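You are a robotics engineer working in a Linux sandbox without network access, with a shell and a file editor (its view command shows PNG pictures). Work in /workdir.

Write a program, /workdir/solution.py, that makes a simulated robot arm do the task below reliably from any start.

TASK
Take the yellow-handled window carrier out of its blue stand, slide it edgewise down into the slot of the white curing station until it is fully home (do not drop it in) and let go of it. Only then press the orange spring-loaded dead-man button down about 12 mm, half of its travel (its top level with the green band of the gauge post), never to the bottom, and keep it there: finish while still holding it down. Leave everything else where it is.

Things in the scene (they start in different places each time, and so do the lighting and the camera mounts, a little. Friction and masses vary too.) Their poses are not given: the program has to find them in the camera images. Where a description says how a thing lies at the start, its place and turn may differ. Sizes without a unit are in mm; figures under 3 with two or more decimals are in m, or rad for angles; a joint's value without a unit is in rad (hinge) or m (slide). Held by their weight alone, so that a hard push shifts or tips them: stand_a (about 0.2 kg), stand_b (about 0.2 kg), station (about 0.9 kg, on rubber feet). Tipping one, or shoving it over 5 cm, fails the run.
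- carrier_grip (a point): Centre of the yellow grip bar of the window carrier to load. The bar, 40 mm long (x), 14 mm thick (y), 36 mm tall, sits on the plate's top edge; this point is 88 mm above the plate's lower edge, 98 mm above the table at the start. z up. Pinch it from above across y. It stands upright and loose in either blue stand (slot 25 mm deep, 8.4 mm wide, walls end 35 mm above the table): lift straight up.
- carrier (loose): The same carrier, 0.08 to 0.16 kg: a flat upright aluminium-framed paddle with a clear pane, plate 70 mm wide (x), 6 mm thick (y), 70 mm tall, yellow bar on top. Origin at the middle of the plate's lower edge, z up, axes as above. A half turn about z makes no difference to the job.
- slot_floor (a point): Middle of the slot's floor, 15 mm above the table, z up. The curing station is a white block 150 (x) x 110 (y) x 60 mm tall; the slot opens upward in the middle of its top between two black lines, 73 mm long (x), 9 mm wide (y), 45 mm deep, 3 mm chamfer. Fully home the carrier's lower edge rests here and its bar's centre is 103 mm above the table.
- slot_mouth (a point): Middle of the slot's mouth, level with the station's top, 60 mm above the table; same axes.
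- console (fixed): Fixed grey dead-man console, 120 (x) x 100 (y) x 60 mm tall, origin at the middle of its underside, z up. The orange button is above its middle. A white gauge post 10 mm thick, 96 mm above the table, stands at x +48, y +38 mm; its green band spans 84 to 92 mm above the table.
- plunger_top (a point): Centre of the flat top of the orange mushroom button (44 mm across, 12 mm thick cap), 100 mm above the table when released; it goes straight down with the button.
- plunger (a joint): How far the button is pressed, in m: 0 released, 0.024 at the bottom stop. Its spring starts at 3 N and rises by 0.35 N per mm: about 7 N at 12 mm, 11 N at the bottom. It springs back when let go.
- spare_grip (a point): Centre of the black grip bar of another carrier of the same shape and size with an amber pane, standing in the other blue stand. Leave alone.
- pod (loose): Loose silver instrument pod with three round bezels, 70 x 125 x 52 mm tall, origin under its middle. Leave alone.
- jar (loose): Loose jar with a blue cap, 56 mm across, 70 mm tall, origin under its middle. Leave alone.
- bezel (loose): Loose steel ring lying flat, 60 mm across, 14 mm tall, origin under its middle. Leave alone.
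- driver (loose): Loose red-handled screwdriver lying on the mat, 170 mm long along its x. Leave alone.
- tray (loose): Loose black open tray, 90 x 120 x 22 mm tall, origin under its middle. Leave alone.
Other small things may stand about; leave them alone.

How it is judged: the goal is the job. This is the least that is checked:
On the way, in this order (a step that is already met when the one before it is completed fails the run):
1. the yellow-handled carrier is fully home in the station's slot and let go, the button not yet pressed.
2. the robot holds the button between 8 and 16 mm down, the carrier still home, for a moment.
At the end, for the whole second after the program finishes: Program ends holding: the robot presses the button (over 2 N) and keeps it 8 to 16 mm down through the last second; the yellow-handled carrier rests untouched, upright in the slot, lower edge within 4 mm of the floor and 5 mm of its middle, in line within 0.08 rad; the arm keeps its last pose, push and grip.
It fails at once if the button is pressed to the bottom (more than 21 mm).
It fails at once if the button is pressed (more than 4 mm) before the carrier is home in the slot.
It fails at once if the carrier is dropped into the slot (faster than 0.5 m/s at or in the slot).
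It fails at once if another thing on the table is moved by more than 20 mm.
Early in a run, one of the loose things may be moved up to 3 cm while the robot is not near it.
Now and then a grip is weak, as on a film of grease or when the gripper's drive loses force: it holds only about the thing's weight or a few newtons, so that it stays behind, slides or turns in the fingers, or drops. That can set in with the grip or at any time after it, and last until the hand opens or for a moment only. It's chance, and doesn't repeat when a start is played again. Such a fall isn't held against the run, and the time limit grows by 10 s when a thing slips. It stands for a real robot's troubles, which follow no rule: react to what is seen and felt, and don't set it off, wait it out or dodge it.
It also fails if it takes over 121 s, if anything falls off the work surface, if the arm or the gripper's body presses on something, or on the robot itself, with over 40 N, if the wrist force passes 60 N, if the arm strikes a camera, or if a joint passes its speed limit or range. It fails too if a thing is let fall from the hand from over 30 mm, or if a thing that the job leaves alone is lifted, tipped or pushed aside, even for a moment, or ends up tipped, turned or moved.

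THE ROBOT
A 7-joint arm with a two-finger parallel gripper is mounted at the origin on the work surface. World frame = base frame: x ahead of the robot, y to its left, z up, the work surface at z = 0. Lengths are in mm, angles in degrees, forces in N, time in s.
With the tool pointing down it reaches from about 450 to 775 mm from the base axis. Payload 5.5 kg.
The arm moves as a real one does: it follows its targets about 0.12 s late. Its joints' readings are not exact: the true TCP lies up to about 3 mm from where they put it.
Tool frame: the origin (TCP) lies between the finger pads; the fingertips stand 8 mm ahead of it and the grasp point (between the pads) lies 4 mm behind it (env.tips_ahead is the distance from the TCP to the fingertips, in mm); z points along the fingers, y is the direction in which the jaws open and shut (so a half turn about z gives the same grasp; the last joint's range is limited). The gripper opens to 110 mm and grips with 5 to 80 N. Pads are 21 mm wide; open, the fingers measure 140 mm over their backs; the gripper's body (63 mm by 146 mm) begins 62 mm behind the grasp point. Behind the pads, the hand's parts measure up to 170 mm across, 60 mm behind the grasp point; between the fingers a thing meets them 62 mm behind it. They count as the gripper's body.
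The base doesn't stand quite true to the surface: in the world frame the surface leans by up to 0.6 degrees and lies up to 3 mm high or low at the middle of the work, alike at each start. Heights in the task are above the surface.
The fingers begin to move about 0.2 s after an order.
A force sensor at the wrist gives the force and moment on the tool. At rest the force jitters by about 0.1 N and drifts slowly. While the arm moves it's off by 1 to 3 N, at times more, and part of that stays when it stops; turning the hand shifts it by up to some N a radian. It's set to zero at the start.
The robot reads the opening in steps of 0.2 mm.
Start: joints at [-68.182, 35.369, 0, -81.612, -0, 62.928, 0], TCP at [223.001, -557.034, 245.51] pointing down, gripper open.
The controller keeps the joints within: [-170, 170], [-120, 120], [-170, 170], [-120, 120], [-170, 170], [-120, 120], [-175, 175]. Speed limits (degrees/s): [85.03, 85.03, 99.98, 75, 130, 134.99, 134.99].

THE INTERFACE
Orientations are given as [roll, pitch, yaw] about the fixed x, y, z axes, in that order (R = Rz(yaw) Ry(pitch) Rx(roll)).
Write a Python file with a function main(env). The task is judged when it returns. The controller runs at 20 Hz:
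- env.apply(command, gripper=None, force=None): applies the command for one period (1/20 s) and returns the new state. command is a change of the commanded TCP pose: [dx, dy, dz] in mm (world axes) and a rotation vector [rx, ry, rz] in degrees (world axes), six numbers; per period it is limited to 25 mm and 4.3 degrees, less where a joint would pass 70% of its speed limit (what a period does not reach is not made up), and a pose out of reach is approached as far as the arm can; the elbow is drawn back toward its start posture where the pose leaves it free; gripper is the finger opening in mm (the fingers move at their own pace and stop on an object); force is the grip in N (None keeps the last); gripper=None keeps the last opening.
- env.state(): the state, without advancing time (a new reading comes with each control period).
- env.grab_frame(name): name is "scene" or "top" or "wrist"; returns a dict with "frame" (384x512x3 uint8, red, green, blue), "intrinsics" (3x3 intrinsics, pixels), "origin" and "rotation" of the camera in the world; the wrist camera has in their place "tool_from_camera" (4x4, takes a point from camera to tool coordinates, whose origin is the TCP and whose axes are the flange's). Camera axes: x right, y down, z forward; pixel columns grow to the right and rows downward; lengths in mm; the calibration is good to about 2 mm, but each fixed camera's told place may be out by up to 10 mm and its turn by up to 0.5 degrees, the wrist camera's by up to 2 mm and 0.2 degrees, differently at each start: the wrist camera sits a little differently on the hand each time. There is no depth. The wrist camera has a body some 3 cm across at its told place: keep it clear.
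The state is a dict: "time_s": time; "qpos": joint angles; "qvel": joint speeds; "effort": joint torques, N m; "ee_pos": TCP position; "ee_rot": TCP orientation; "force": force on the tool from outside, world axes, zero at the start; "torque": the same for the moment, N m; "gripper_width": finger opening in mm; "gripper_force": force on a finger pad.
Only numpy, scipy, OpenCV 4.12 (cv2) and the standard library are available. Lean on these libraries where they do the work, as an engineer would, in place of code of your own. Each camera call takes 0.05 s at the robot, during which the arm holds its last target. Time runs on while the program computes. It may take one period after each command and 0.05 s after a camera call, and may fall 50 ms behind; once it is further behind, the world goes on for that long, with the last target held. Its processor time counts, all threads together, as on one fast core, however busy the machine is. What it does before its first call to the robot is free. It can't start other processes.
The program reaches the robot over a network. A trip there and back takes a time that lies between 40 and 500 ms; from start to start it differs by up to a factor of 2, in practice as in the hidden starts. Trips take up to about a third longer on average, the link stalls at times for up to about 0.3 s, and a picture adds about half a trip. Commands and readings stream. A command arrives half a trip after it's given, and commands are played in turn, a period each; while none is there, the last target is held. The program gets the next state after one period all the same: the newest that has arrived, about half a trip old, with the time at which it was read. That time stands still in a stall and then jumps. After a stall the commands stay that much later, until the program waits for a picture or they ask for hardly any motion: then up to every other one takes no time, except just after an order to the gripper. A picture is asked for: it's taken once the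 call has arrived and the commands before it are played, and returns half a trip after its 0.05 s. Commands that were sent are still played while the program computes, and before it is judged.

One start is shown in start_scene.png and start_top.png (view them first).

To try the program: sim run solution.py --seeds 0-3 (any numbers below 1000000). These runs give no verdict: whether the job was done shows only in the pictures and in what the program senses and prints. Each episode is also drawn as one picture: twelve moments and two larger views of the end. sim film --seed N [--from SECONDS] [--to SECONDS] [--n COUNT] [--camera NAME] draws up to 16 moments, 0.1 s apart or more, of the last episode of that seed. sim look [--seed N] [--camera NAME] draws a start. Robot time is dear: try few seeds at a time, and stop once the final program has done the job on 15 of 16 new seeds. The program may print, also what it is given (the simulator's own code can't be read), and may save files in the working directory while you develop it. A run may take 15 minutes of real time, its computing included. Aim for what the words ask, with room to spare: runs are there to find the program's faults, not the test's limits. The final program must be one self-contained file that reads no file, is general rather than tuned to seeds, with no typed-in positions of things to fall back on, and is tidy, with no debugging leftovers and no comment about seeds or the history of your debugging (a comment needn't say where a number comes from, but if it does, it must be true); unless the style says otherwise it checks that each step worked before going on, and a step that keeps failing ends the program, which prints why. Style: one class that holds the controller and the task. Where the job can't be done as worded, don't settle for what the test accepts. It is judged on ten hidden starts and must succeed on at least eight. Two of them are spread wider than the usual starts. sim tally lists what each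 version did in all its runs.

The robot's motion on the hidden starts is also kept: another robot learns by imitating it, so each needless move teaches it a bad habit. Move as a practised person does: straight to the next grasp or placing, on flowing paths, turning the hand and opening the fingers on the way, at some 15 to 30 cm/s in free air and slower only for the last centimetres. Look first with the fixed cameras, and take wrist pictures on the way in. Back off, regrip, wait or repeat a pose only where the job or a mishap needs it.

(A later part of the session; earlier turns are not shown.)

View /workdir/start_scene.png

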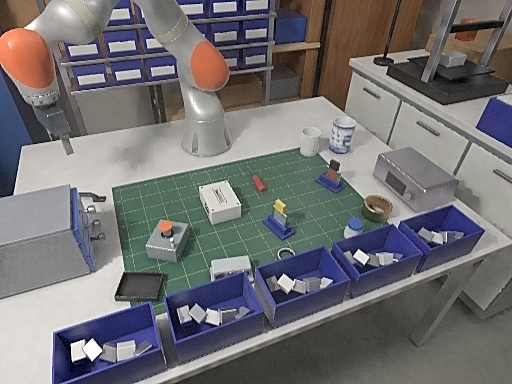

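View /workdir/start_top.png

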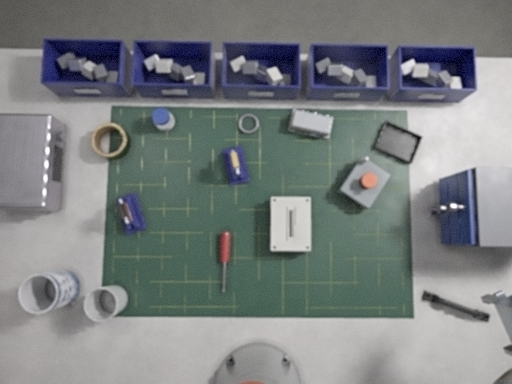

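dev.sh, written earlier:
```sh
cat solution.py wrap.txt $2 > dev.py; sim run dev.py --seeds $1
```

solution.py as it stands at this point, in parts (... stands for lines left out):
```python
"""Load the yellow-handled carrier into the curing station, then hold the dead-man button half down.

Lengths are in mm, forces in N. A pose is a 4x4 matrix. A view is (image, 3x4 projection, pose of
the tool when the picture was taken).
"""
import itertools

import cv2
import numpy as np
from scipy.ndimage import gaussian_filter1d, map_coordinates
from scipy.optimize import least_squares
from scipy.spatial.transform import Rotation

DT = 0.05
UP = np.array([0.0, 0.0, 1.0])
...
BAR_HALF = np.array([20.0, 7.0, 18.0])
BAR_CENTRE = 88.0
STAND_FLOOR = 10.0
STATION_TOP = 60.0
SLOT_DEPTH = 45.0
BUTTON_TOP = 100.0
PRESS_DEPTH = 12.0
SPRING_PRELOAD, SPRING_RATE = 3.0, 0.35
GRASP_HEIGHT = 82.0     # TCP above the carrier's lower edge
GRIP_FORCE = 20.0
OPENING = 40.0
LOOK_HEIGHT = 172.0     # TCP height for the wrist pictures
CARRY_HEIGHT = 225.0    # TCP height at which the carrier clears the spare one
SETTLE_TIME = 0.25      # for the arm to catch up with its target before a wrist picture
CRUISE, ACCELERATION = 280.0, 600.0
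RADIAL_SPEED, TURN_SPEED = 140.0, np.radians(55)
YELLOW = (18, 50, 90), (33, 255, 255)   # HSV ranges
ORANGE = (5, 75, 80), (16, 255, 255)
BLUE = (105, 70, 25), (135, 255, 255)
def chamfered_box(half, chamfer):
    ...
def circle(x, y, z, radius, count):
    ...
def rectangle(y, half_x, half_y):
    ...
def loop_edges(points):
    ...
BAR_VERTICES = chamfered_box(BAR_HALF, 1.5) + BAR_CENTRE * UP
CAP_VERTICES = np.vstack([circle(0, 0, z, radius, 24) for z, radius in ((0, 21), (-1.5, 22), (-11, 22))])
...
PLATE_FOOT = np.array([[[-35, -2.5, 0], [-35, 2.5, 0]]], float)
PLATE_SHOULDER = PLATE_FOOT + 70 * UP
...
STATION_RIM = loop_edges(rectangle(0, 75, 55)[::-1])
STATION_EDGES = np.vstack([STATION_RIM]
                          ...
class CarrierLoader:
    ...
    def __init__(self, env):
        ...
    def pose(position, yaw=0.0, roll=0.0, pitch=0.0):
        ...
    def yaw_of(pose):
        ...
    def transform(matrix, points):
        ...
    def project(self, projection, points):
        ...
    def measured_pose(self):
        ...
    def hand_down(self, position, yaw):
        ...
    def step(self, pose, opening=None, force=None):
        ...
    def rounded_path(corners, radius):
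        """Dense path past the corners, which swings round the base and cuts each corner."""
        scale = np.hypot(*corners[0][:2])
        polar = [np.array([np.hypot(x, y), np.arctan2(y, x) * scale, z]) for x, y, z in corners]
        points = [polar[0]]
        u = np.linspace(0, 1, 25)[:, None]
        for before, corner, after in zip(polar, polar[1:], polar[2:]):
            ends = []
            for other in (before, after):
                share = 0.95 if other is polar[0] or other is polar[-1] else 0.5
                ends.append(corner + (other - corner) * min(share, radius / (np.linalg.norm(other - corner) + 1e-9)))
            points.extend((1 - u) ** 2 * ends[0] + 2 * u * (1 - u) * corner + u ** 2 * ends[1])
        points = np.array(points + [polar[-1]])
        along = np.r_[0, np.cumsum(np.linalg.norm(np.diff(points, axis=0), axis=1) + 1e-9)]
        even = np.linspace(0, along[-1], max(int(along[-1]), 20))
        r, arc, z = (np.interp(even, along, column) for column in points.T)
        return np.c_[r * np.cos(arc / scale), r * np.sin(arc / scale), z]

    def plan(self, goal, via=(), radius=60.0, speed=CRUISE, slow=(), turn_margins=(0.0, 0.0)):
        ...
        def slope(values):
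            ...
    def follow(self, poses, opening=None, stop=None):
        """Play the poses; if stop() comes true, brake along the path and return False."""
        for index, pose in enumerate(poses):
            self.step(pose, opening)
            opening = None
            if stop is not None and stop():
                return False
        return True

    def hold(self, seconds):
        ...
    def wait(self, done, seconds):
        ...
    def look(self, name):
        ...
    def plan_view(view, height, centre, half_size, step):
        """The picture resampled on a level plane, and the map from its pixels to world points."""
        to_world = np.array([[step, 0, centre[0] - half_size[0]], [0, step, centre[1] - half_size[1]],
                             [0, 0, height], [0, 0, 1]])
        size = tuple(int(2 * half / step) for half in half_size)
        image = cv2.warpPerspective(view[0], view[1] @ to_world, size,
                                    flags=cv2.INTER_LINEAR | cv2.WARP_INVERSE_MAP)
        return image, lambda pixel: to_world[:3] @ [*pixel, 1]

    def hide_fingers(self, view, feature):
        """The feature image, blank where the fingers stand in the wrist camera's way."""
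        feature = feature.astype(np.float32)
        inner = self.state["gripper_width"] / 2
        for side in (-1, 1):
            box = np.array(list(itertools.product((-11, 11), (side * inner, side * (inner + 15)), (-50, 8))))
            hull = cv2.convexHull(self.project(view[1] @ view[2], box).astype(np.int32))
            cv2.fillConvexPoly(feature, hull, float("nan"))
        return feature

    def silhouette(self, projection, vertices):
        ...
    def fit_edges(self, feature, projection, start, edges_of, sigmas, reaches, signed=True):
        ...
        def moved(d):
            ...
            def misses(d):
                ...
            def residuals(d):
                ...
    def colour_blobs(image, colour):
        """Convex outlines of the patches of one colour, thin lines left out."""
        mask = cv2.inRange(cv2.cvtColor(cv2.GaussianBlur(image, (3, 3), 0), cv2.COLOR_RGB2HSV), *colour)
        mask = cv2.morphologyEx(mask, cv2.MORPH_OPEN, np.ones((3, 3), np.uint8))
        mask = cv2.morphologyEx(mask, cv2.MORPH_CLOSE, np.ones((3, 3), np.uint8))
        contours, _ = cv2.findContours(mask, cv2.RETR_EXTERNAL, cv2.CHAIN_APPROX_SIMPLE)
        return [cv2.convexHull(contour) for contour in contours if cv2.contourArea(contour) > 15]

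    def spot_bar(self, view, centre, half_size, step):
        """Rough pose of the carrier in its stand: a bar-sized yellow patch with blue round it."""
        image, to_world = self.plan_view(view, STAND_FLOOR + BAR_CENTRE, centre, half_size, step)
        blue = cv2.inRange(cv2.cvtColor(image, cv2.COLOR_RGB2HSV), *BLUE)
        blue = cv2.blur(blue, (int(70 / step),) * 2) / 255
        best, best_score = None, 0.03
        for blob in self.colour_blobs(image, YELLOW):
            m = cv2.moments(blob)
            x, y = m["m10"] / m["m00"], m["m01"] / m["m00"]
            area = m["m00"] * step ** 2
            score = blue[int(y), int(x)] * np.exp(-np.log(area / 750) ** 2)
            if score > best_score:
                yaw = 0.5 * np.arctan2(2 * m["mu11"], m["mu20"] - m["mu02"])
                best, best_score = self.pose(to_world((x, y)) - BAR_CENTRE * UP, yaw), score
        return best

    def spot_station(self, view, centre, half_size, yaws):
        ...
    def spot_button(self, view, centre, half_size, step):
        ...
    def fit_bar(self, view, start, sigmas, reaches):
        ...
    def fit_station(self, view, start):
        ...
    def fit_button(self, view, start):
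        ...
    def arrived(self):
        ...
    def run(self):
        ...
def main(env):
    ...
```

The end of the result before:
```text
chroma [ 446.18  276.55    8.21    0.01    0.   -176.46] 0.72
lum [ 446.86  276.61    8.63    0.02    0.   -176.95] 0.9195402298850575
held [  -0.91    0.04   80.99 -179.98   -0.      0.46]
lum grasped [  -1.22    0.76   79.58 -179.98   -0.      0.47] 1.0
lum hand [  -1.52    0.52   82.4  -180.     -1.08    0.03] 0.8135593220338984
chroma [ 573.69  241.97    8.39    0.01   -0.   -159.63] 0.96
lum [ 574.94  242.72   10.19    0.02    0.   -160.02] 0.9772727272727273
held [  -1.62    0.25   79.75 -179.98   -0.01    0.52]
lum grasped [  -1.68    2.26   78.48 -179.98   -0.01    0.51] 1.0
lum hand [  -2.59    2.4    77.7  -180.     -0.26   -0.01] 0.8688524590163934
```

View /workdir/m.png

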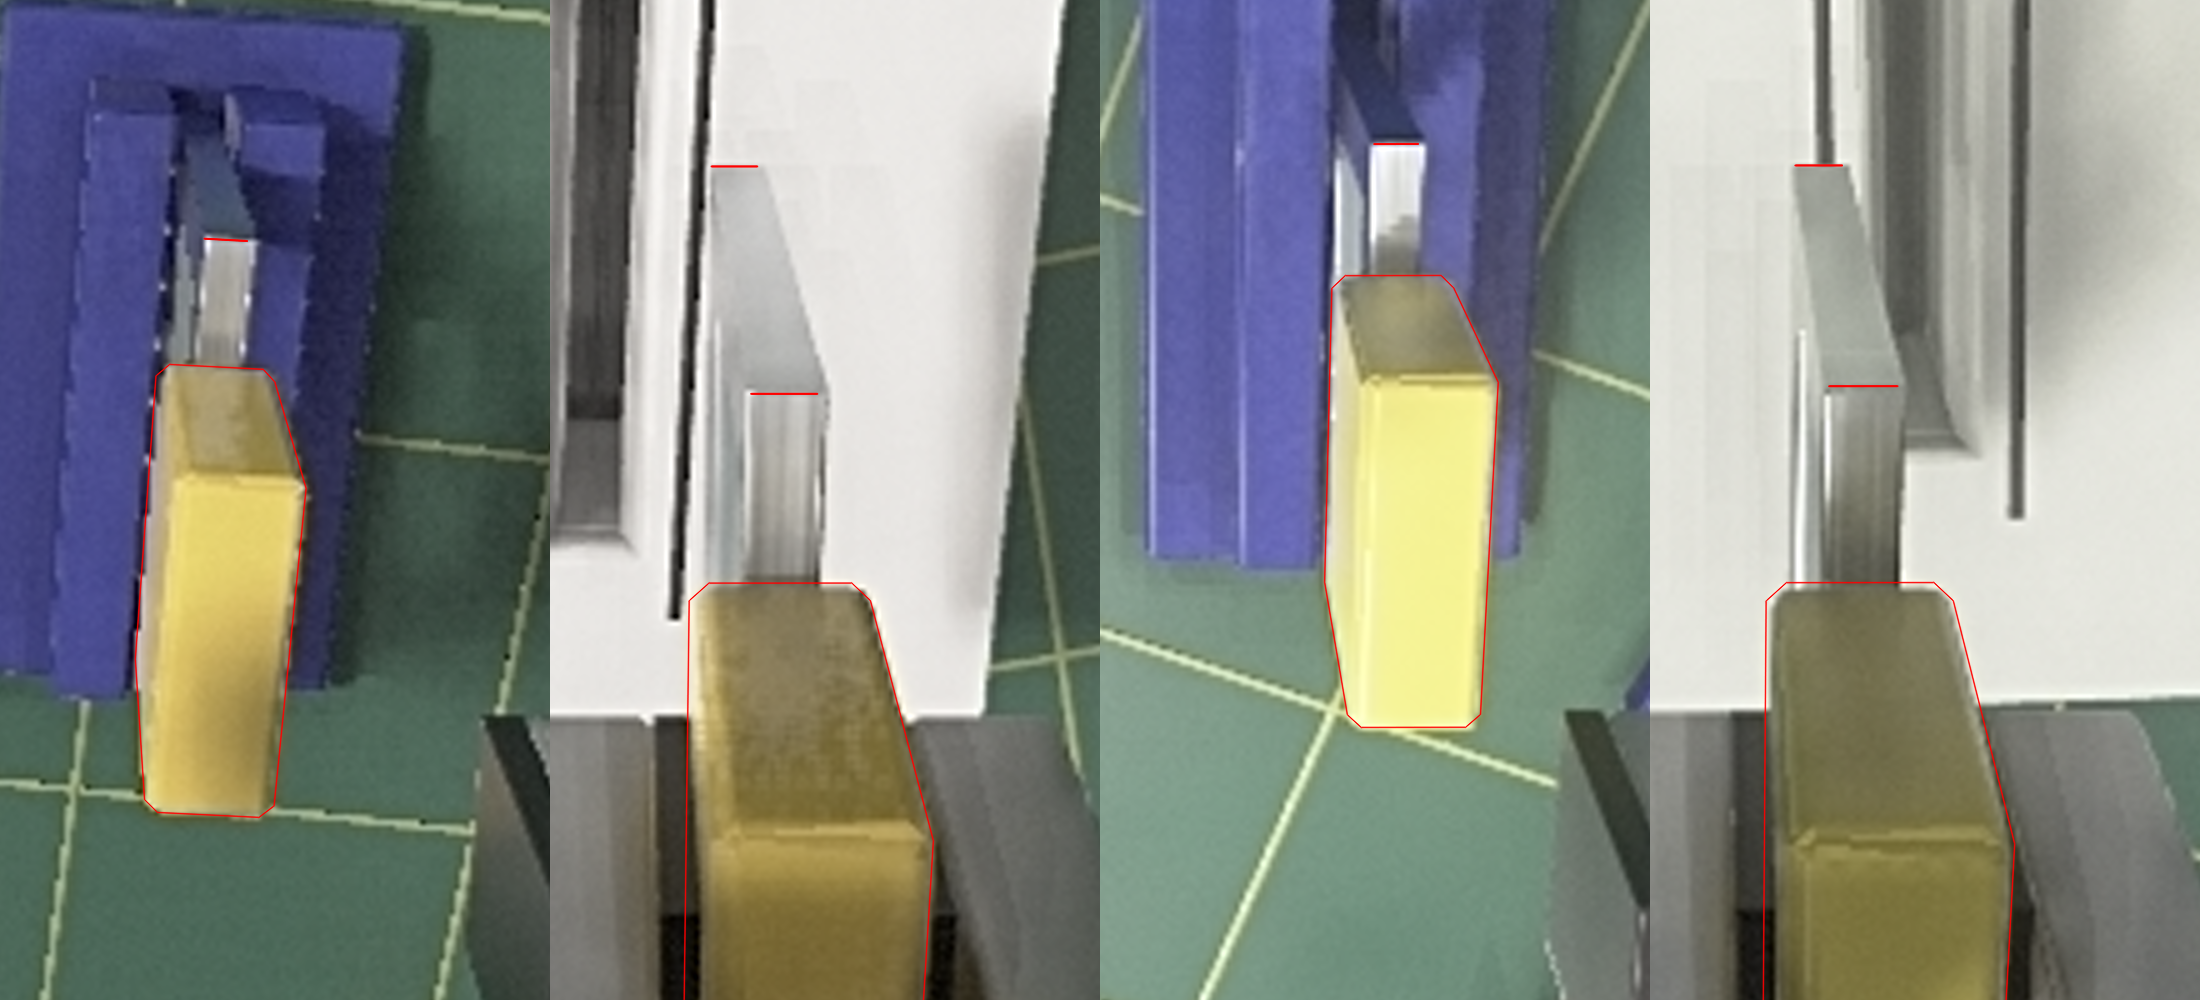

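```bash
cd /workdir; cat > solution.py <<'E'
"""Load the yellow-handled carrier into the curing station, then hold the dead-man button half down.

The top camera finds the things roughly; a wrist picture on the way in to each gives its exact
place; the wrist force confirms the slot's mouth, its floor and the button's travel.

Lengths are in mm, forces in N. A pose is a 4x4 matrix. A view is (image, 3x4 projection, pose of
the tool when the picture was taken). The carrier's origin is the middle of its plate's lower edge,
the station's the middle of the slot's mouth, the button's the middle of its top.
"""
import itertools

import cv2
import numpy as np
from scipy.ndimage import gaussian_filter1d, map_coordinates
from scipy.optimize import least_squares
from scipy.spatial.transform import Rotation

DT = 0.05
UP = np.array([0.0, 0.0, 1.0])

BAR_HALF = np.array([20.0, 7.0, 18.0])
BAR_CENTRE = 88.0
STAND_FLOOR = 10.0
STATION_TOP = 60.0
SLOT_DEPTH = 45.0
BUTTON_TOP = 100.0
PRESS_DEPTH = 12.0
SPRING_PRELOAD, SPRING_RATE = 3.0, 0.35

GRASP_HEIGHT = 82.0     # TCP above the carrier's lower edge
OPENING = 40.0
CARRY_GRIP = 25.0
SEATING_GRIP = 8.0      # lets the bar slide in the fingers when the plate meets the slot's floor
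LOOK_HEIGHT = 174.0     # TCP height for the wrist pictures
CARRY_HEIGHT = 222.0    # TCP height at which the carrier clears the spare one
SETTLE_TIME = 0.2       # for the arm to catch up with its target before a wrist picture
FINGER_TIME = 0.35      # for the fingers to obey an order
LINK_TIME = 1.5         # longest wait for the effect of a command to be reported
CRUISE, ACCELERATION = 280.0, 600.0
RADIAL_SPEED, TURN_SPEED = 140.0, np.radians(55)
TRIES = 4

WORKSPACE = (560, 0), (320, 620)        # centre and half size of the area searched from the top camera
YELLOW = (18, 50, 90), (33, 255, 255)   # HSV ranges
ORANGE = (5, 75, 80), (16, 255, 255)
BLUE = (105, 70, 25), (135, 255, 255)


def chamfered_box(half, chamfer):
    signs = np.array(list(itertools.product((-1, 1), repeat=3)))
    return np.vstack([signs * (half - chamfer * (1 - axis)) for axis in np.eye(3)])


def circle(x, y, z, radius, count):
    angles = np.arange(count) * 2 * np.pi / count
    return np.c_[x + radius * np.cos(angles), y + radius * np.sin(angles), np.full(count, z)]


def rectangle(y, half_x, half_y):
    return np.array([[half_x, half_y, 0], [-half_x, half_y, 0], [-half_x, -half_y, 0], [half_x, -half_y, 0]]) + [0.0, y, 0]


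def loop_edges(points):
    return np.stack([points, np.roll(points, -1, axis=0)], axis=1)


BAR_VERTICES = chamfered_box(BAR_HALF, 1.5) + BAR_CENTRE * UP
# Short edges across the carrier's -x end, which is the one turned to the wrist camera.
PLATE_FOOT = np.array([[[-35, -2.5, 0], [-35, 2.5, 0]]], float)
PLATE_SHOULDER = PLATE_FOOT + [0, 0, 70]
BAR_HEEL = PLATE_FOOT + [15, 0, 71.5]
CAP_VERTICES = np.vstack([circle(0, 0, z, radius, 24) for z, radius in ((0, 20.5), (-1.5, 21.7), (-10.5, 21.7))])
# The station's top: its rim, the two black lines and the four screws.
STATION_RIM = loop_edges(rectangle(0, 75, 55)[::-1])
STATION_EDGES = np.vstack([STATION_RIM]
                          + [loop_edges(rectangle(y, 48, 1)) for y in (-12, 12)]
                          + [loop_edges(circle(x, y, 0, 4, 12)) for x in (-66, 66) for y in (-46, 46)])


class CarrierLoader:
    """The controller and the task. A step that keeps failing raises RuntimeError."""

    def __init__(self, env):
        self.env = env
        self.state = env.state()
        self.target = self.measured_pose()
        self.carrier = self.station = self.button = None    # poses in the world
        self.held = None                                    # the carrier's pose in the tool frame

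    # ---------------------------------------------------------------- geometry

    @staticmethod
    def pose(position, yaw=0.0, roll=0.0, pitch=0.0):
        matrix = np.eye(4)
        matrix[:3, :3] = Rotation.from_euler("xyz", [roll, pitch, yaw]).as_matrix()
        matrix[:3, 3] = position
        return matrix

    @staticmethod
    def yaw_of(pose):
        return np.arctan2(pose[1, 0], pose[0, 0])

    @staticmethod
    def raised(pose, height):
        pose = pose.copy()
        pose[2, 3] += height
        return pose

    @staticmethod
    def project(projection, points):
        pixels = points @ projection[:, :3].T + projection[:, 3]
        return pixels[..., :2] / pixels[..., 2:]

    def measured_pose(self):
        roll, pitch, yaw = np.radians(self.state["ee_rot"])
        return self.pose(self.state["ee_pos"], yaw, roll, pitch)

    def upright(self, position, yaw, heading):
        """Upright pose in line with yaw: the half turn whose x axis is nearer to the heading."""
        return self.pose(position, heading + (yaw - heading + np.pi / 2) % np.pi - np.pi / 2)

    def hand_over(self, thing, height):
        """Downward tool pose over a thing and in line with it, with the last joint near mid-range."""
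        x, y = thing[:2, 3]
        return self.upright((x, y, height), self.yaw_of(thing), np.arctan2(-y, -x)) @ self.pose((0, 0, 0), roll=np.pi)

    # ------------------------------------------------------------------ motion

    def step(self, pose, opening=None, force=None):
        turn = Rotation.from_matrix(pose[:3, :3] @ self.target[:3, :3].T).as_rotvec(degrees=True)
        self.state = self.env.apply(np.r_[pose[:3, 3] - self.target[:3, 3], turn], opening, force)
        self.target = pose

    @staticmethod
    def rounded_path(corners, radius):
        """Dense path past the corners, which swings round the base and cuts each corner."""
        scale = np.hypot(*corners[0][:2])
        polar = [np.array([np.hypot(x, y), np.arctan2(y, x) * scale, z]) for x, y, z in corners]
        points = [polar[0]]
        u = np.linspace(0, 1, 25)[:, None]
        for before, corner, after in zip(polar, polar[1:], polar[2:]):
            ends = []
            for other in (before, after):
                most = 0.95 if other is polar[0] or other is polar[-1] else 0.5
                ends.append(corner + (other - corner) * min(most, radius / (np.linalg.norm(other - corner) + 1e-9)))
            points.extend((1 - u) ** 2 * ends[0] + 2 * u * (1 - u) * corner + u ** 2 * ends[1])
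        points = np.array(points + [polar[-1]])
        along = np.r_[0, np.cumsum(np.linalg.norm(np.diff(points, axis=0), axis=1) + 1e-9)]
        even = np.linspace(0, along[-1], max(int(along[-1]), 20))
        r, arc, z = (np.interp(even, along, column) for column in points.T)
        return np.c_[r * np.cos(arc / scale), r * np.sin(arc / scale), z]

    def plan(self, goal, via=(), radius=45.0, speed=CRUISE, slow=(0.0, 0.0), straight=(0.0, 0.0)):
        """Tool poses, one per period, from the present target to the goal.

        slow is the length and the speed of the last stretch; straight are the lengths of the first
        and the last stretch over which the hand does not turn.
        """
        path = self.rounded_path([self.target[:3, 3], *via, goal[:3, 3]], radius)
        along = np.r_[0, np.cumsum(np.linalg.norm(np.diff(path, axis=0), axis=1) + 1e-6)]
        turn = Rotation.from_matrix(goal[:3, :3] @ self.target[:3, :3].T).as_rotvec()
        first, last = np.minimum(straight, 0.45 * along[-1])
        u = np.clip((along - first) / (along[-1] - first - last), 0, 1)
        turned = u * u * (3 - 2 * u)

        def slope(values):
            return np.gradient(values, along, axis=0)

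        limit = np.minimum.reduce([
            np.where(along > along[-1] - slow[0], slow[1], speed),
            RADIAL_SPEED / (np.abs(slope(np.hypot(path[:, 0], path[:, 1]))) + 1e-9),
            TURN_SPEED / (np.linalg.norm(turn) * slope(turned) + 1e-9),
            np.sqrt(1.5 * ACCELERATION / (np.linalg.norm(slope(slope(path)), axis=1) + 1e-9))])
        limit[[0, -1]] = 0
        gain = 2 * ACCELERATION * along
        rising = np.minimum.accumulate(limit ** 2 - gain) + gain
        falling = np.minimum.accumulate((limit ** 2 + gain)[::-1])[::-1] - gain
        velocity = np.sqrt(np.maximum(np.minimum(rising, falling), 1e-12))
        times = np.r_[0, np.cumsum(2 * np.diff(along) / (velocity[1:] + velocity[:-1]))]
        ticks = np.interp(np.arange(-1, times[-1] / DT + 3) * DT, times, along)
        ticks = np.convolve(ticks, np.ones(3) / 3, "valid")[1:]
        poses = np.tile(np.eye(4), (len(ticks), 1, 1))
        poses[:, :3, 3] = np.transpose([np.interp(ticks, along, column) for column in path.T])
        poses[:, :3, :3] = (Rotation.from_rotvec(np.outer(np.interp(ticks, along, turned), turn)).as_matrix()
                            @ self.target[:3, :3])
        return poses

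    def follow(self, poses, opening=None, force=None, stop=lambda: False):
        """Play the poses; if stop() comes true, brake along the path and return False."""
        for index, pose in enumerate(poses):
            self.step(pose, opening, force)
            opening = force = None
            if stop():
                self.brake(poses[index:])
                return False
        return True

    def brake(self, poses):
        if len(poses) < 2:
            return
        speed = np.linalg.norm(poses[1, :3, 3] - poses[0, :3, 3]) / DT
        for place in np.cumsum(np.linspace(1, 0, 2 + int(speed / (2 * ACCELERATION * DT)))[1:-1]):
            index = min(int(place), len(poses) - 2)
            pose = poses[index].copy()
            pose[:3, 3] += min(place - index, 1) * (poses[index + 1, :3, 3] - pose[:3, 3])
            self.step(pose)

    def travel(self, goal, height, opening=None, stop=lambda: False):
        """Rise, cross at the given TCP height and come down to the goal, in one flowing move."""
        via = [(*pose[:2, 3], height) for pose in (self.target, goal) if pose[2, 3] < height - 5]
        climb = max(height - self.target[2, 3] - 45, 0)
        return self.follow(self.plan(goal, via, straight=(climb, 0)), opening, stop=stop)

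    def hold(self, seconds, opening=None, force=None):
        self.follow([self.target] * round(seconds / DT), opening, force)

    def wait(self, done):
        for _ in range(round(LINK_TIME / DT)):
            if done():
                return True
            self.step(self.target)
        return done()

    def arrived(self):
        return np.linalg.norm(self.state["ee_pos"] - self.target[:3, 3]) < 0.6

    # ------------------------------------------------------------------ vision

    def look(self, name):
        if name == "wrist":
            self.hold(SETTLE_TIME)
        shot = self.env.grab_frame(name)
        self.state = self.env.state()
        if name == "wrist":
            self.wait(lambda: np.abs(self.state["qvel"]).max() < 0.5)
            camera = self.measured_pose() @ shot["tool_from_camera"]
        else:
            roll, pitch, yaw = np.radians(shot["rotation"])
            camera = self.pose(shot["origin"], yaw, roll, pitch)
        return shot["frame"], shot["intrinsics"] @ np.linalg.inv(camera)[:3], self.measured_pose()

    @staticmethod
    def plan_view(view, height, centre, half_size, step):
        """The picture resampled on a level plane, and the map from its pixels to world points."""
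        to_world = np.array([[step, 0, centre[0] - half_size[0]], [0, step, centre[1] - half_size[1]],
                             [0, 0, height], [0, 0, 1]])
        size = tuple(int(2 * half / step) for half in half_size)
        image = cv2.warpPerspective(view[0], view[1] @ to_world, size,
                                    flags=cv2.INTER_LINEAR | cv2.WARP_INVERSE_MAP)
        return image, lambda pixel: to_world[:3] @ [*pixel, 1]

    @staticmethod
    def brightness(view):
        return cv2.cvtColor(view[0], cv2.COLOR_RGB2GRAY).astype(np.float32)

    @staticmethod
    def yellowness(view):
        red, green, blue = cv2.split(view[0].astype(np.float32))
        return np.maximum(np.minimum(red, green) - blue, 0)

    @staticmethod
    def colour_blobs(image, colour):
        """Convex outlines of the patches of one colour, thin lines left out."""
        mask = cv2.inRange(cv2.cvtColor(cv2.GaussianBlur(image, (3, 3), 0), cv2.COLOR_RGB2HSV), *colour)
        mask = cv2.morphologyEx(mask, cv2.MORPH_OPEN, np.ones((3, 3), np.uint8))
        mask = cv2.morphologyEx(mask, cv2.MORPH_CLOSE, np.ones((3, 3), np.uint8))
        contours, _ = cv2.findContours(mask, cv2.RETR_EXTERNAL, cv2.CHAIN_APPROX_SIMPLE)
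        return [cv2.convexHull(contour) for contour in contours if cv2.contourArea(contour) > 15]

    def hide_fingers(self, view, feature):
        """The feature image, blank where the fingers stand in the wrist camera's way."""
        feature = feature.astype(np.float32)
        inner = self.state["gripper_width"] / 2
        for side in (-1, 1):
            box = np.array(list(itertools.product((-11, 11), (side * inner, side * (inner + 15)), (-50, 8))))
            hull = cv2.convexHull(self.project(view[1] @ view[2], box).astype(np.int32))
            cv2.fillConvexPoly(feature, hull, float("nan"))
        return feature

    def silhouette(self, projection, vertices):
        """Directed edges round a convex body as the camera sees it."""
        ring = cv2.convexHull(self.project(projection, vertices).astype(np.float32), returnPoints=False)[:, 0]
        return loop_edges(vertices[ring])

    def fit_edges(self, feature, projection, start, edges_of, sigmas, reaches, signed=True):
        """Refine a pose until the model's edges lie where the feature image falls off (or steps).

        edges_of(projection) gives directed model edges; sigmas say how far (mm, degrees, in the
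        model's axes) the pose may be from start; reaches are the search ranges in pixels, one per
        round. Returns the pose and the share of the visible edge points that agree with it.
        """
        def moved(d):
            return start @ self.pose(d[:3], *np.radians(d[[5, 3, 4]]))

        delta, share = np.zeros(6), 0.0
        for reach in reaches:
            model_view = projection @ moved(delta)
            edges = edges_of(model_view)
            spans = np.diff(self.project(model_view, edges), axis=1)[:, 0]
            lengths = np.linalg.norm(spans, axis=1)
            ends = np.r_[0, np.cumsum(lengths)]
            index, part = np.divmod(np.interp(np.arange(1, ends[-1], 3), ends, np.arange(len(ends))), 1)
            index = index.astype(int)
            points = edges[index, 0] + part[:, None] * (edges[index, 1] - edges[index, 0])
            normals = spans[index, ::-1] * [1, -1] / lengths[index, None]
            pixels = self.project(model_view, points)

            offsets = np.arange(-reach - 1, reach + 1.1, 0.5)
            probes = pixels[:, None] + offsets[:, None] * normals[:, None]
            profile = map_coordinates(feature, [probes[..., 1], probes[..., 0]], order=1, cval=np.nan)
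            visible = np.isfinite(profile).all(axis=1)
            fall = np.nan_to_num(-2 * gaussian_filter1d(profile, 1.4, axis=1, order=1, mode="nearest"))
            fall = fall if signed else np.abs(fall)
            best = 1 + np.argmax((fall * np.exp(-0.5 * (offsets / (reach + 1)) ** 2))[:, 1:-1], axis=1)
            a, b, c = (fall[np.arange(len(best)), best + k] for k in (-1, 0, 1))
            seen = visible & (b > 3)
            if seen.sum() < 12:
                return start, 0.0
            shift = offsets[best] + 0.5 * np.clip(0.5 * (c - a) / np.maximum(2 * b - a - c, 1e-6), -1, 1)
            points, found, normals = points[seen], (pixels + shift[:, None] * normals)[seen], normals[seen]

            def misses(d):
                return np.sum((self.project(projection @ moved(d), points) - found) * normals, axis=1)

            def residuals(d):
                miss = misses(d)
                return np.r_[miss / np.sqrt(np.hypot(1, miss / (0.2 * reach))), 2 * d / sigmas]

            delta = least_squares(residuals, delta, max_nfev=8, ftol=1e-3).x
            share = np.sum(np.abs(misses(delta)) < 1.5) / visible.sum()
        return moved(delta), share

    def spot_carrier(self, view, centre, half_size, step):
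        """Rough pose of the carrier in its stand: a bar-sized yellow patch with blue round it."""
        image, to_world = self.plan_view(view, STAND_FLOOR + BAR_CENTRE, centre, half_size, step)
        blue = cv2.inRange(cv2.cvtColor(image, cv2.COLOR_RGB2HSV), *BLUE)
        blue = cv2.blur(blue, (int(70 / step),) * 2) / 255
        best, best_score = None, 0.03
        for blob in self.colour_blobs(image, YELLOW):
            m = cv2.moments(blob)
            x, y = m["m10"] / m["m00"], m["m01"] / m["m00"]
            score = blue[int(y), int(x)] * np.exp(-np.log(m["m00"] * step ** 2 / 750) ** 2)
            if score > best_score:
                yaw = 0.5 * np.arctan2(2 * m["mu11"], m["mu20"] - m["mu02"])
                best = self.upright(to_world((x, y)) - BAR_CENTRE * UP, yaw, self.yaw_of(view[2]))
                best_score = score
        return best

    def spot_station(self, view, centre, half_size, yaws):
        """Rough pose of the station, by matching a drawing of its top."""
        step, size = 3.0, 71
        image, to_world = self.plan_view(view, STATION_TOP, centre, half_size, step)
        whiteness = image.min(axis=2)
        x, y = np.meshgrid(*[(np.arange(size) - size // 2) * step] * 2)
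        best, best_score = None, 0.45
        for yaw in yaws:
            u, v = np.abs(x * np.cos(yaw) + y * np.sin(yaw)), np.abs(y * np.cos(yaw) - x * np.sin(yaw))
            drawing = 200 * ((u < 75) & (v < 55)) - 120 * ((u < 38) & (v < 6))
            match = cv2.matchTemplate(whiteness, drawing.astype(np.uint8), cv2.TM_CCOEFF_NORMED)
            _, score, _, corner = cv2.minMaxLoc(match)
            if score > best_score:
                best, best_score = self.pose(to_world(np.add(corner, size // 2)), yaw), score
        return best

    def spot_button(self, view, centre, half_size, step):
        """Rough pose of the button: the orange patch most like a 44 mm disc."""
        image, to_world = self.plan_view(view, BUTTON_TOP, centre, half_size, step)
        best, best_error = None, 24.0
        for blob in self.colour_blobs(image, ORANGE):
            middle, sides, _ = cv2.minAreaRect(blob)
            error = np.abs(np.multiply(sides, step) - 44).sum()
            if error < best_error:
                best, best_error = self.pose(to_world(middle)), error
        return best

    def measure_carrier(self, view, rough):
        """Exact pose of the carrier standing upright near the rough pose, or None."""
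        if rough is None:
            return None

        def bar(projection):
            return self.silhouette(projection, BAR_VERTICES)

        pose, by_colour = self.fit_edges(self.hide_fingers(view, self.yellowness(view)), view[1], rough, bar,
                                         (8, 8, 3, 0.1, 0.1, 10), (10, 5, 3))
        pose, share = self.fit_edges(self.hide_fingers(view, self.brightness(view)), view[1], pose,
                                     lambda projection: np.vstack([bar(projection)] + 4 * [PLATE_SHOULDER]),
                                     (4, 3, 6, 0.1, 0.1, 3), (3, 2, 2), signed=False)
        print("DBG carrier", pose[:3, 3], by_colour, share)
        return pose if by_colour > 0.4 and share > 0.6 and abs(pose[2, 3] - rough[2, 3]) < 10 else None

    def measure_station(self, view):
        """Exact pose of the station under the hand, its x axis along the tool's, or None."""
        rough = self.spot_station(view, self.station[:2, 3], (165, 165),
                                  self.yaw_of(self.station) + np.radians(np.arange(-16, 17, 4)))
        if rough is None:
            return None
        rough = self.upright(rough[:3, 3], self.yaw_of(rough), self.yaw_of(view[2]))
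        whiteness = self.hide_fingers(view, view[0].min(axis=2))
        pose, _ = self.fit_edges(whiteness, view[1], rough, lambda _: STATION_RIM, (6, 6, 3, 0.2, 0.2, 5), (12, 5))
        pose, share = self.fit_edges(whiteness, view[1], pose, lambda _: STATION_EDGES, (3, 3, 3, 0.3, 0.3, 2), (3, 2))
        print("DBG station", pose[:3, 3], share, pose[:3, 3] - self.station[:3, 3])
        return pose if share > 0.6 else None

    def measure_held(self, view):
        """The carrier's pose in the tool frame, allowing for a slide or a turn in the fingers, or None."""
        projection = view[1] @ view[2]
        yellow, bright = self.yellowness(view), self.brightness(view)

        def bar(model_view):
            return self.silhouette(model_view, BAR_VERTICES)

        centred, _ = self.fit_edges(yellow, projection, self.held, bar, (0.5, 3, 6, 0.1, 0.1, 0.1), (10, 4))
        # Try shifts and turns about the pads, scoring the three short edges of the carrier's end.
        grid = np.meshgrid(np.arange(-3, 3.1, 0.5), np.arange(-14, 32.1), np.arange(-14, 14.1, 0.5), indexing="ij")
        shift_x, shift_z, turn = (axis.ravel() for axis in grid)
        shifts = np.c_[shift_x, np.full_like(turn, centred[1, 3] - self.held[1, 3]), shift_z]
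        turns = Rotation.from_euler("y", turn[:, None], degrees=True).as_matrix()
        score = -0.08 * shift_x ** 2 - 0.2 * np.sqrt(np.abs(shift_z) / 5) - 0.2 * np.sqrt(np.abs(turn) / 2)
        colour_step, bright_step = (cv2.Sobel(cv2.GaussianBlur(image, (0, 0), 1.5, sigmaY=0.8), -1, 0, 1) / 8
                                    for image in (yellow, bright))
        for edge, step in ((PLATE_FOOT, np.abs(bright_step)), (PLATE_SHOULDER, np.abs(bright_step)),
                           (BAR_HEEL, np.maximum(colour_step, 0))):
            middle = self.held[:3] @ [*edge[0].mean(axis=0), 1]
            pixels = self.project(projection, turns @ middle + shifts)
            strength = map_coordinates(step, pixels.T[::-1], order=1)
            score += 2 * strength / (strength + 4)
        best = np.argmax(score)
        start = self.pose(shifts[best], pitch=np.radians(turn[best])) @ self.held
        pose, share = self.fit_edges(bright, projection, start,
                                     lambda model_view: np.vstack([bar(model_view)] + 6 * [PLATE_FOOT, PLATE_SHOULDER]),
                                     (2, 2, 0.6, 0.1, 1, 0.1), (2, 2), signed=False)
        print("DBG held", self.held[:3, 3], shifts[best], turn[best], score[best], "->", pose[:3, 3], np.degrees(pose[0, 2]), share)
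        return pose if score[best] > 2.2 and share > 0.5 else None

    def measure_button(self, view):
        rough = self.spot_button(view, self.button[:2, 3], (80, 80), 1)
        if rough is None:
            return None
        red, green, _ = cv2.split(view[0].astype(np.float32))
        pose, share = self.fit_edges(self.hide_fingers(view, red - green), view[1], rough,
                                     lambda projection: self.silhouette(projection, CAP_VERTICES),
                                     (8, 8, 1.5, 0.1, 0.1, 0.1), (12, 5, 3))
        print("DBG button", pose[:3, 3], share, pose[:3, 3] - self.button[:3, 3])
        return pose if share > 0.5 else None

    # -------------------------------------------------------------------- task

    def run(self):
        self.survey()
        for _ in range(TRIES):
            if self.take_carrier() and self.load_carrier():
                break
            if self.find_lost_carrier() == "home":
                break
        else:
            raise RuntimeError("the carrier could not be brought home")
        self.press_button()

    def survey(self):
        """Find the three things roughly in the top camera."""
        for _ in range(TRIES):
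            view = self.look("top")
            self.carrier = self.spot_carrier(view, *WORKSPACE, 2)
            self.station = self.spot_station(view, *WORKSPACE, np.radians(np.arange(0, 180, 6)))
            self.button = self.spot_button(view, *WORKSPACE, 2)
            missing = [name for name in ("carrier", "station", "button") if getattr(self, name) is None]
            if not missing:
                break
        else:
            raise RuntimeError("the top camera does not show the " + " or the ".join(missing))
        self.travel(self.hand_over(self.carrier, LOOK_HEIGHT), LOOK_HEIGHT, OPENING)
        rough = self.carrier
        self.sight_carrier()
        # The wrist camera's correction of the carrier's place is mostly the top camera's own error.
        error = np.clip(self.carrier[:2, 3] - rough[:2, 3], -12, 12)
        self.station[:2, 3] += error
        self.button[:2, 3] += error

    def sight_carrier(self):
        """From over the stand, measure the carrier; look again from a better place if that fails."""
        for attempt in range(TRIES):
            view = self.look("wrist")
            rough = self.spot_carrier(view, self.carrier[:2, 3], (90, 90), 1)
            exact = self.measure_carrier(view, rough)
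            if exact is not None:
                self.carrier = exact
                return
            self.carrier = self.carrier if rough is None else rough
            self.follow(self.plan(self.hand_over(self.carrier, LOOK_HEIGHT + 15 * (attempt + 1))))
        raise RuntimeError("the wrist camera does not show the carrier in its stand")

    def holding(self):
        return abs(self.state["gripper_width"] - 2 * BAR_HALF[1]) < 2.5

    def dropped(self):
        return self.state["gripper_width"] < 4

    def take_carrier(self):
        """Come down round the bar and pinch it."""
        goal = self.upright(self.carrier[:3, 3] + GRASP_HEIGHT * UP, self.yaw_of(self.carrier),
                            self.yaw_of(self.target)) @ self.pose((0, 0, 0), roll=np.pi)
        self.follow(self.plan(goal, [goal[:3, 3] + 55 * UP], 22, slow=(10, 70), straight=(0, 32)))
        self.held = self.pose((0, 0, GRASP_HEIGHT), roll=np.pi)
        for _ in range(TRIES):
            self.step(self.target, 0, CARRY_GRIP)
            if self.wait(lambda: self.holding() and self.state["gripper_force"] > CARRY_GRIP / 2):
                return True
            if not self.holding():
                break
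            print("The grip is weak: gripping again.")
            self.hold(FINGER_TIME, OPENING)
        return False

    def load_carrier(self):
        """Carry the carrier to the slot, put it in and let go. True if it was felt to be home."""
        # Stop a little short of the slot, so that the picture shows the plate against plain white.
        over = self.hand_over(self.station, LOOK_HEIGHT)
        side = np.sign(over[:3, 1] @ (self.target[:3, 3] - over[:3, 3]))
        if not self.travel(over @ self.pose((0, 26 * side, 0)), CARRY_HEIGHT, stop=self.dropped):
            return False
        nudge = 0.0
        for _ in range(TRIES):
            view = self.look("wrist")
            if self.dropped():
                return False
            station, held = self.measure_station(view), self.measure_held(view)
            if station is not None:
                self.station = station
            if station is not None and held is not None:
                self.held = held
                outcome = self.enter_slot(nudge)
                if outcome is None:
                    return self.seat_carrier()
                if self.dropped():
                    return False
                print("The plate caught on the slot's mouth: measuring again.")
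                nudge = np.clip(nudge + outcome, -1.5, 1.5)
            side = -side if station is not None and held is None else side
            over = self.hand_over(self.station, LOOK_HEIGHT + max(self.held[2, 3] - GRASP_HEIGHT, 0))
            self.travel(over @ self.pose((0, 26 * side, 0)), over[2, 3])
        raise RuntimeError("the carrier does not go into the slot")

    def enter_slot(self, nudge):
        """Creep in past the chamfer. Returns None, or which way (mm along the slot) to try next."""
        rest_force, rest_torque = self.state["force"], self.state["torque"]
        mouth = self.station @ self.pose((nudge, 0, 0)) @ np.linalg.inv(self.held)
        over = self.raised(mouth, np.clip(0.5 * (self.target[2, 3] - mouth[2, 3]), 8, 16))

        def caught():
            return self.state["ee_pos"][2] < mouth[2, 3] + 4 and self.state["force"][2] - rest_force[2] > 4

        def inside():
            return self.state["ee_pos"][2] < mouth[2, 3] - 5

        poses = self.plan(self.raised(mouth, -8), [over[:3, 3]], 9, speed=120, slow=(9, 16), straight=(0, 14))
        if self.follow(poses, stop=lambda: caught() or self.dropped()):
            self.wait(lambda: caught() or inside() or self.dropped())
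        if inside() and not caught() and not self.dropped():
            return None
        print("DBG caught", self.state["force"] - rest_force, self.state["torque"] - rest_torque)
        # A push on one corner of the plate turns it about the tool's y axis.
        return 0.8 * np.sign((self.state["torque"] - rest_torque) @ self.target[:3, 1])

    def seat_carrier(self):
        """Slide the carrier down to the slot's floor and let go. True if the floor was felt."""
        rest = self.state["force"][2]
        floor = (self.station @ np.linalg.inv(self.held))[2, 3] - SLOT_DEPTH
        touch = []

        def landed():
            if self.state["force"][2] - rest > 4:
                touch.append(self.state["ee_pos"][2])
            return bool(touch)

        for beyond in (1.5, 5.0):
            poses = self.plan(self.raised(self.target, floor - beyond - self.target[2, 3]), speed=80, slow=(4.5, 15))
            if self.follow(poses, force=SEATING_GRIP, stop=landed):
                self.wait(lambda: landed() or self.arrived())
            if landed() or self.dropped():
                break
        home = bool(touch) and abs(touch[0] - floor) < 4 and self.holding()
        print("DBG seat", np.array(touch[:1]) - floor, self.state["force"], home)
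        self.hold(FINGER_TIME, OPENING)
        return home

    def find_lost_carrier(self):
        raise RuntimeError("lost")

    def press_button(self):
        """Go over to the button, closing the fingers on the way, and hold it half down."""
        height = BUTTON_TOP + 60
        goal = self.target.copy()
        goal[:3, 3] = *self.button[:2, 3], height
        goal = goal @ self.pose((0, 0, 0), self.yaw_of(self.target) - np.arctan2(-goal[1, 3], -goal[0, 3]))
        poses = self.plan(goal, [(*self.target[:2, 3], height)], 28, straight=(60, 0))
        clear = np.argmax(poses[:, 2, 3] > height - 10)
        self.follow(poses[:clear])
        self.follow(poses[clear:], 0, SEATING_GRIP)
        for _ in range(TRIES):
            button = self.measure_button(self.look("wrist"))
            if button is not None:
                self.button = button
                if self.push_to_depth():
                    return
            height += 15
            self.follow(self.plan(self.raised(self.target, height - self.target[2, 3])))
        raise RuntimeError("the button could not be pressed")

    def push_to_depth(self):
        """Feel for the button's top and push it down by PRESS_DEPTH. True if its spring confirms it."""
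        rest, speed = self.state["force"][2], 18.0
        seen_top = self.button[2, 3] + self.env.tips_ahead
        goal = self.target.copy()
        goal[:3, 3] = *self.button[:2, 3], seen_top - PRESS_DEPTH
        poses = self.plan(goal, [goal[:3, 3] + 40 * UP], 15, slow=(PRESS_DEPTH + 6, speed))
        self.follow(poses[poses[:, 2, 3] > seen_top - 1])
        free, pressed, steady = self.state["ee_pos"][2], [], 0
        for _ in range(round(6 / DT)):
            z, push = self.state["ee_pos"][2], self.state["force"][2] - rest
            if push < 2 or z > seen_top + 10:
                free, pressed = z, []
            else:
                pressed.append((z, z + (push - SPRING_PRELOAD) / SPRING_RATE))
            if len(pressed) >= 3:
                # The top lies between the last free reading and the first pressed one; the spring says where.
                top = np.clip(np.median([by_spring for _, by_spring in pressed]), pressed[0][0], max(free, pressed[0][0]))
            else:
                top = min(seen_top, free + 6)
            if top < seen_top - 8:
                return False
            gap = top - PRESS_DEPTH - self.target[2, 3]
            self.step(self.raised(self.target, np.clip(0.5 * gap, -speed * DT, speed * DT)))
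            steady = steady + 1 if len(pressed) >= 3 and abs(gap) < 0.3 and self.arrived() else 0
            if steady >= 4:
                print("DBG press", top - seen_top, push)
                return abs(push - SPRING_PRELOAD - SPRING_RATE * PRESS_DEPTH) < 2.5
        return False


def main(env):
    try:
        CarrierLoader(env).run()
        print("Done: the carrier is home and the button is held half down.")
    except RuntimeError as failure:
        print("Stopped:", failure)
E
cat > wig.txt <<'E'
_seat=CarrierLoader.seat_carrier
def _wig(self):
    self.follow(self.plan(self.raised(self.target,-4)),force=60); self.hold(.8); base=self.target.copy(); f0=self.state['force']; out=[]
    for ax in (0,1):
      for sg in (1,-1):
        rec=[]
        def st():
            d=(self.state['ee_pos']-base[:3,3])@base[:3,ax]*sg; f=-(self.state['force']-f0)@base[:3,ax]*sg
            if f>1.5 and d>0: rec.append(d)
            return bool(rec)
        self.follow(self.plan(base@self.pose(np.eye(3)[ax]*sg*3.5),speed=1.2),stop=st); out.append(rec[0]*sg if rec else None)
        self.follow(self.plan(base)); self.hold(.8)
    print('WIGGLE',out)
    return _seat(self)
CarrierLoader.seat_carrier=_wig
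E
sh dev.sh 1-3 wig.txt
```

```text
seed 1: ran (35.68 s, 0.2 s of it while the program computed)
  peaks (forces smoothed over 0.04 s; joint_speed as a share of its limit): {'wrist_N': 16.29, 'joint_speed': 0.32}
  printed:
    DBG carrier [574.91 242.72  10.18] 1.0 0.9655172413793104
    DBG station [631.66 -23.1   63.73] 0.9690522243713733 [28.73 -9.78  3.73]
    DBG held [ 0.  0. 82.] [0.  2.1 0. ] -0.5 3.692002201080322 -> [-0.64  2.11 82.08] 0.4701469655074997 0.8376623376623377
    WIGGLE [np.float64(2.151375007168), np.float64(-0.9100084988181053), np.float64(1.6733243374404383), np.float64(-1.415875604032457)]
    DBG seat [-1.88] [-1.44  2.95 10.68] True
    DBG button [ 395.23 -427.81   99.93] 1.0 [ 2.29 -5.48 -0.07]
    DBG press 3.1182285087812147 6.8883848566978525
    Done: the carrier is home and the button is held half down.
    saved 3
seed 2: ran (36.56 s, 0.11 s of it while the program computed)
  peaks (forces smoothed over 0.04 s; joint_speed as a share of its limit): {'wrist_N': 16.31, 'joint_speed': 0.35}
  printed:
    DBG carrier [446.85 276.67   8.67] 0.7297297297297297 0.9302325581395349
    DBG station [460.03 -80.81  62.16] 0.9505154639175257 [16.41 12.33  2.16]
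    DBG held [ 0.  0. 82.] [0.5  0.43 0.  ] -1.0 3.7676392221089428 -> [-0.98  0.44 82.15] 1.028946288248098 0.7973856209150327
    WIGGLE [np.float64(2.1029780560898534), np.float64(-0.7474757333716239), np.float64(1.7689219703036554), np.float64(-1.0219989242557288)]
    DBG seat [-1.79] [-1.05  1.3   6.89] True
    DBG button [ 415.1  -312.5    99.76] 0.9848484848484849 [ 0.48  1.64 -0.24]
    DBG press 2.0156591337789536 6.876062404315543
    Done: the carrier is home and the button is held half down.
    saved 4
seed 3: ran (33.59 s, 0.09 s of it while the program computed)
  peaks (forces smoothed over 0.04 s; joint_speed as a share of its limit): {'wrist_N': 16.32, 'joint_speed': 0.36}
  printed:
    DBG carrier [443.69 236.63   9.47] 0.972972972972973 0.8953488372093024
    DBG station [ 556.14 -166.32   64.1 ] 0.9795918367346939 [20.39 -7.08  4.1 ]
    DBG held [ 0.  0. 82.] [0.5  0.73 0.  ] -1.0 4.134035410844905 -> [-0.65  0.64 82.12] 0.9593059770567619 0.7973856209150327
    WIGGLE [np.float64(2.0216246454036995), np.float64(-1.2499452190041809), np.float64(1.5709736297964028), np.float64(-1.5591771060543427)]
    DBG seat [-1.87] [-2.74  0.62  9.25] True
    DBG button [ 403.75 -345.    100.22] 0.9846153846153847 [-1.01  0.23  0.22]
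    DBG press 1.732541553428149 6.805623092310407
    Done: the carrier is home and the button is held half down.
    saved 2
seed 1 drawn, picture: /workdir/pics/film_8_1.png
seed 2 drawn, picture: /workdir/pics/film_8_2.png
seed 3 drawn, picture: /workdir/pics/film_8_3.png
3 run
```

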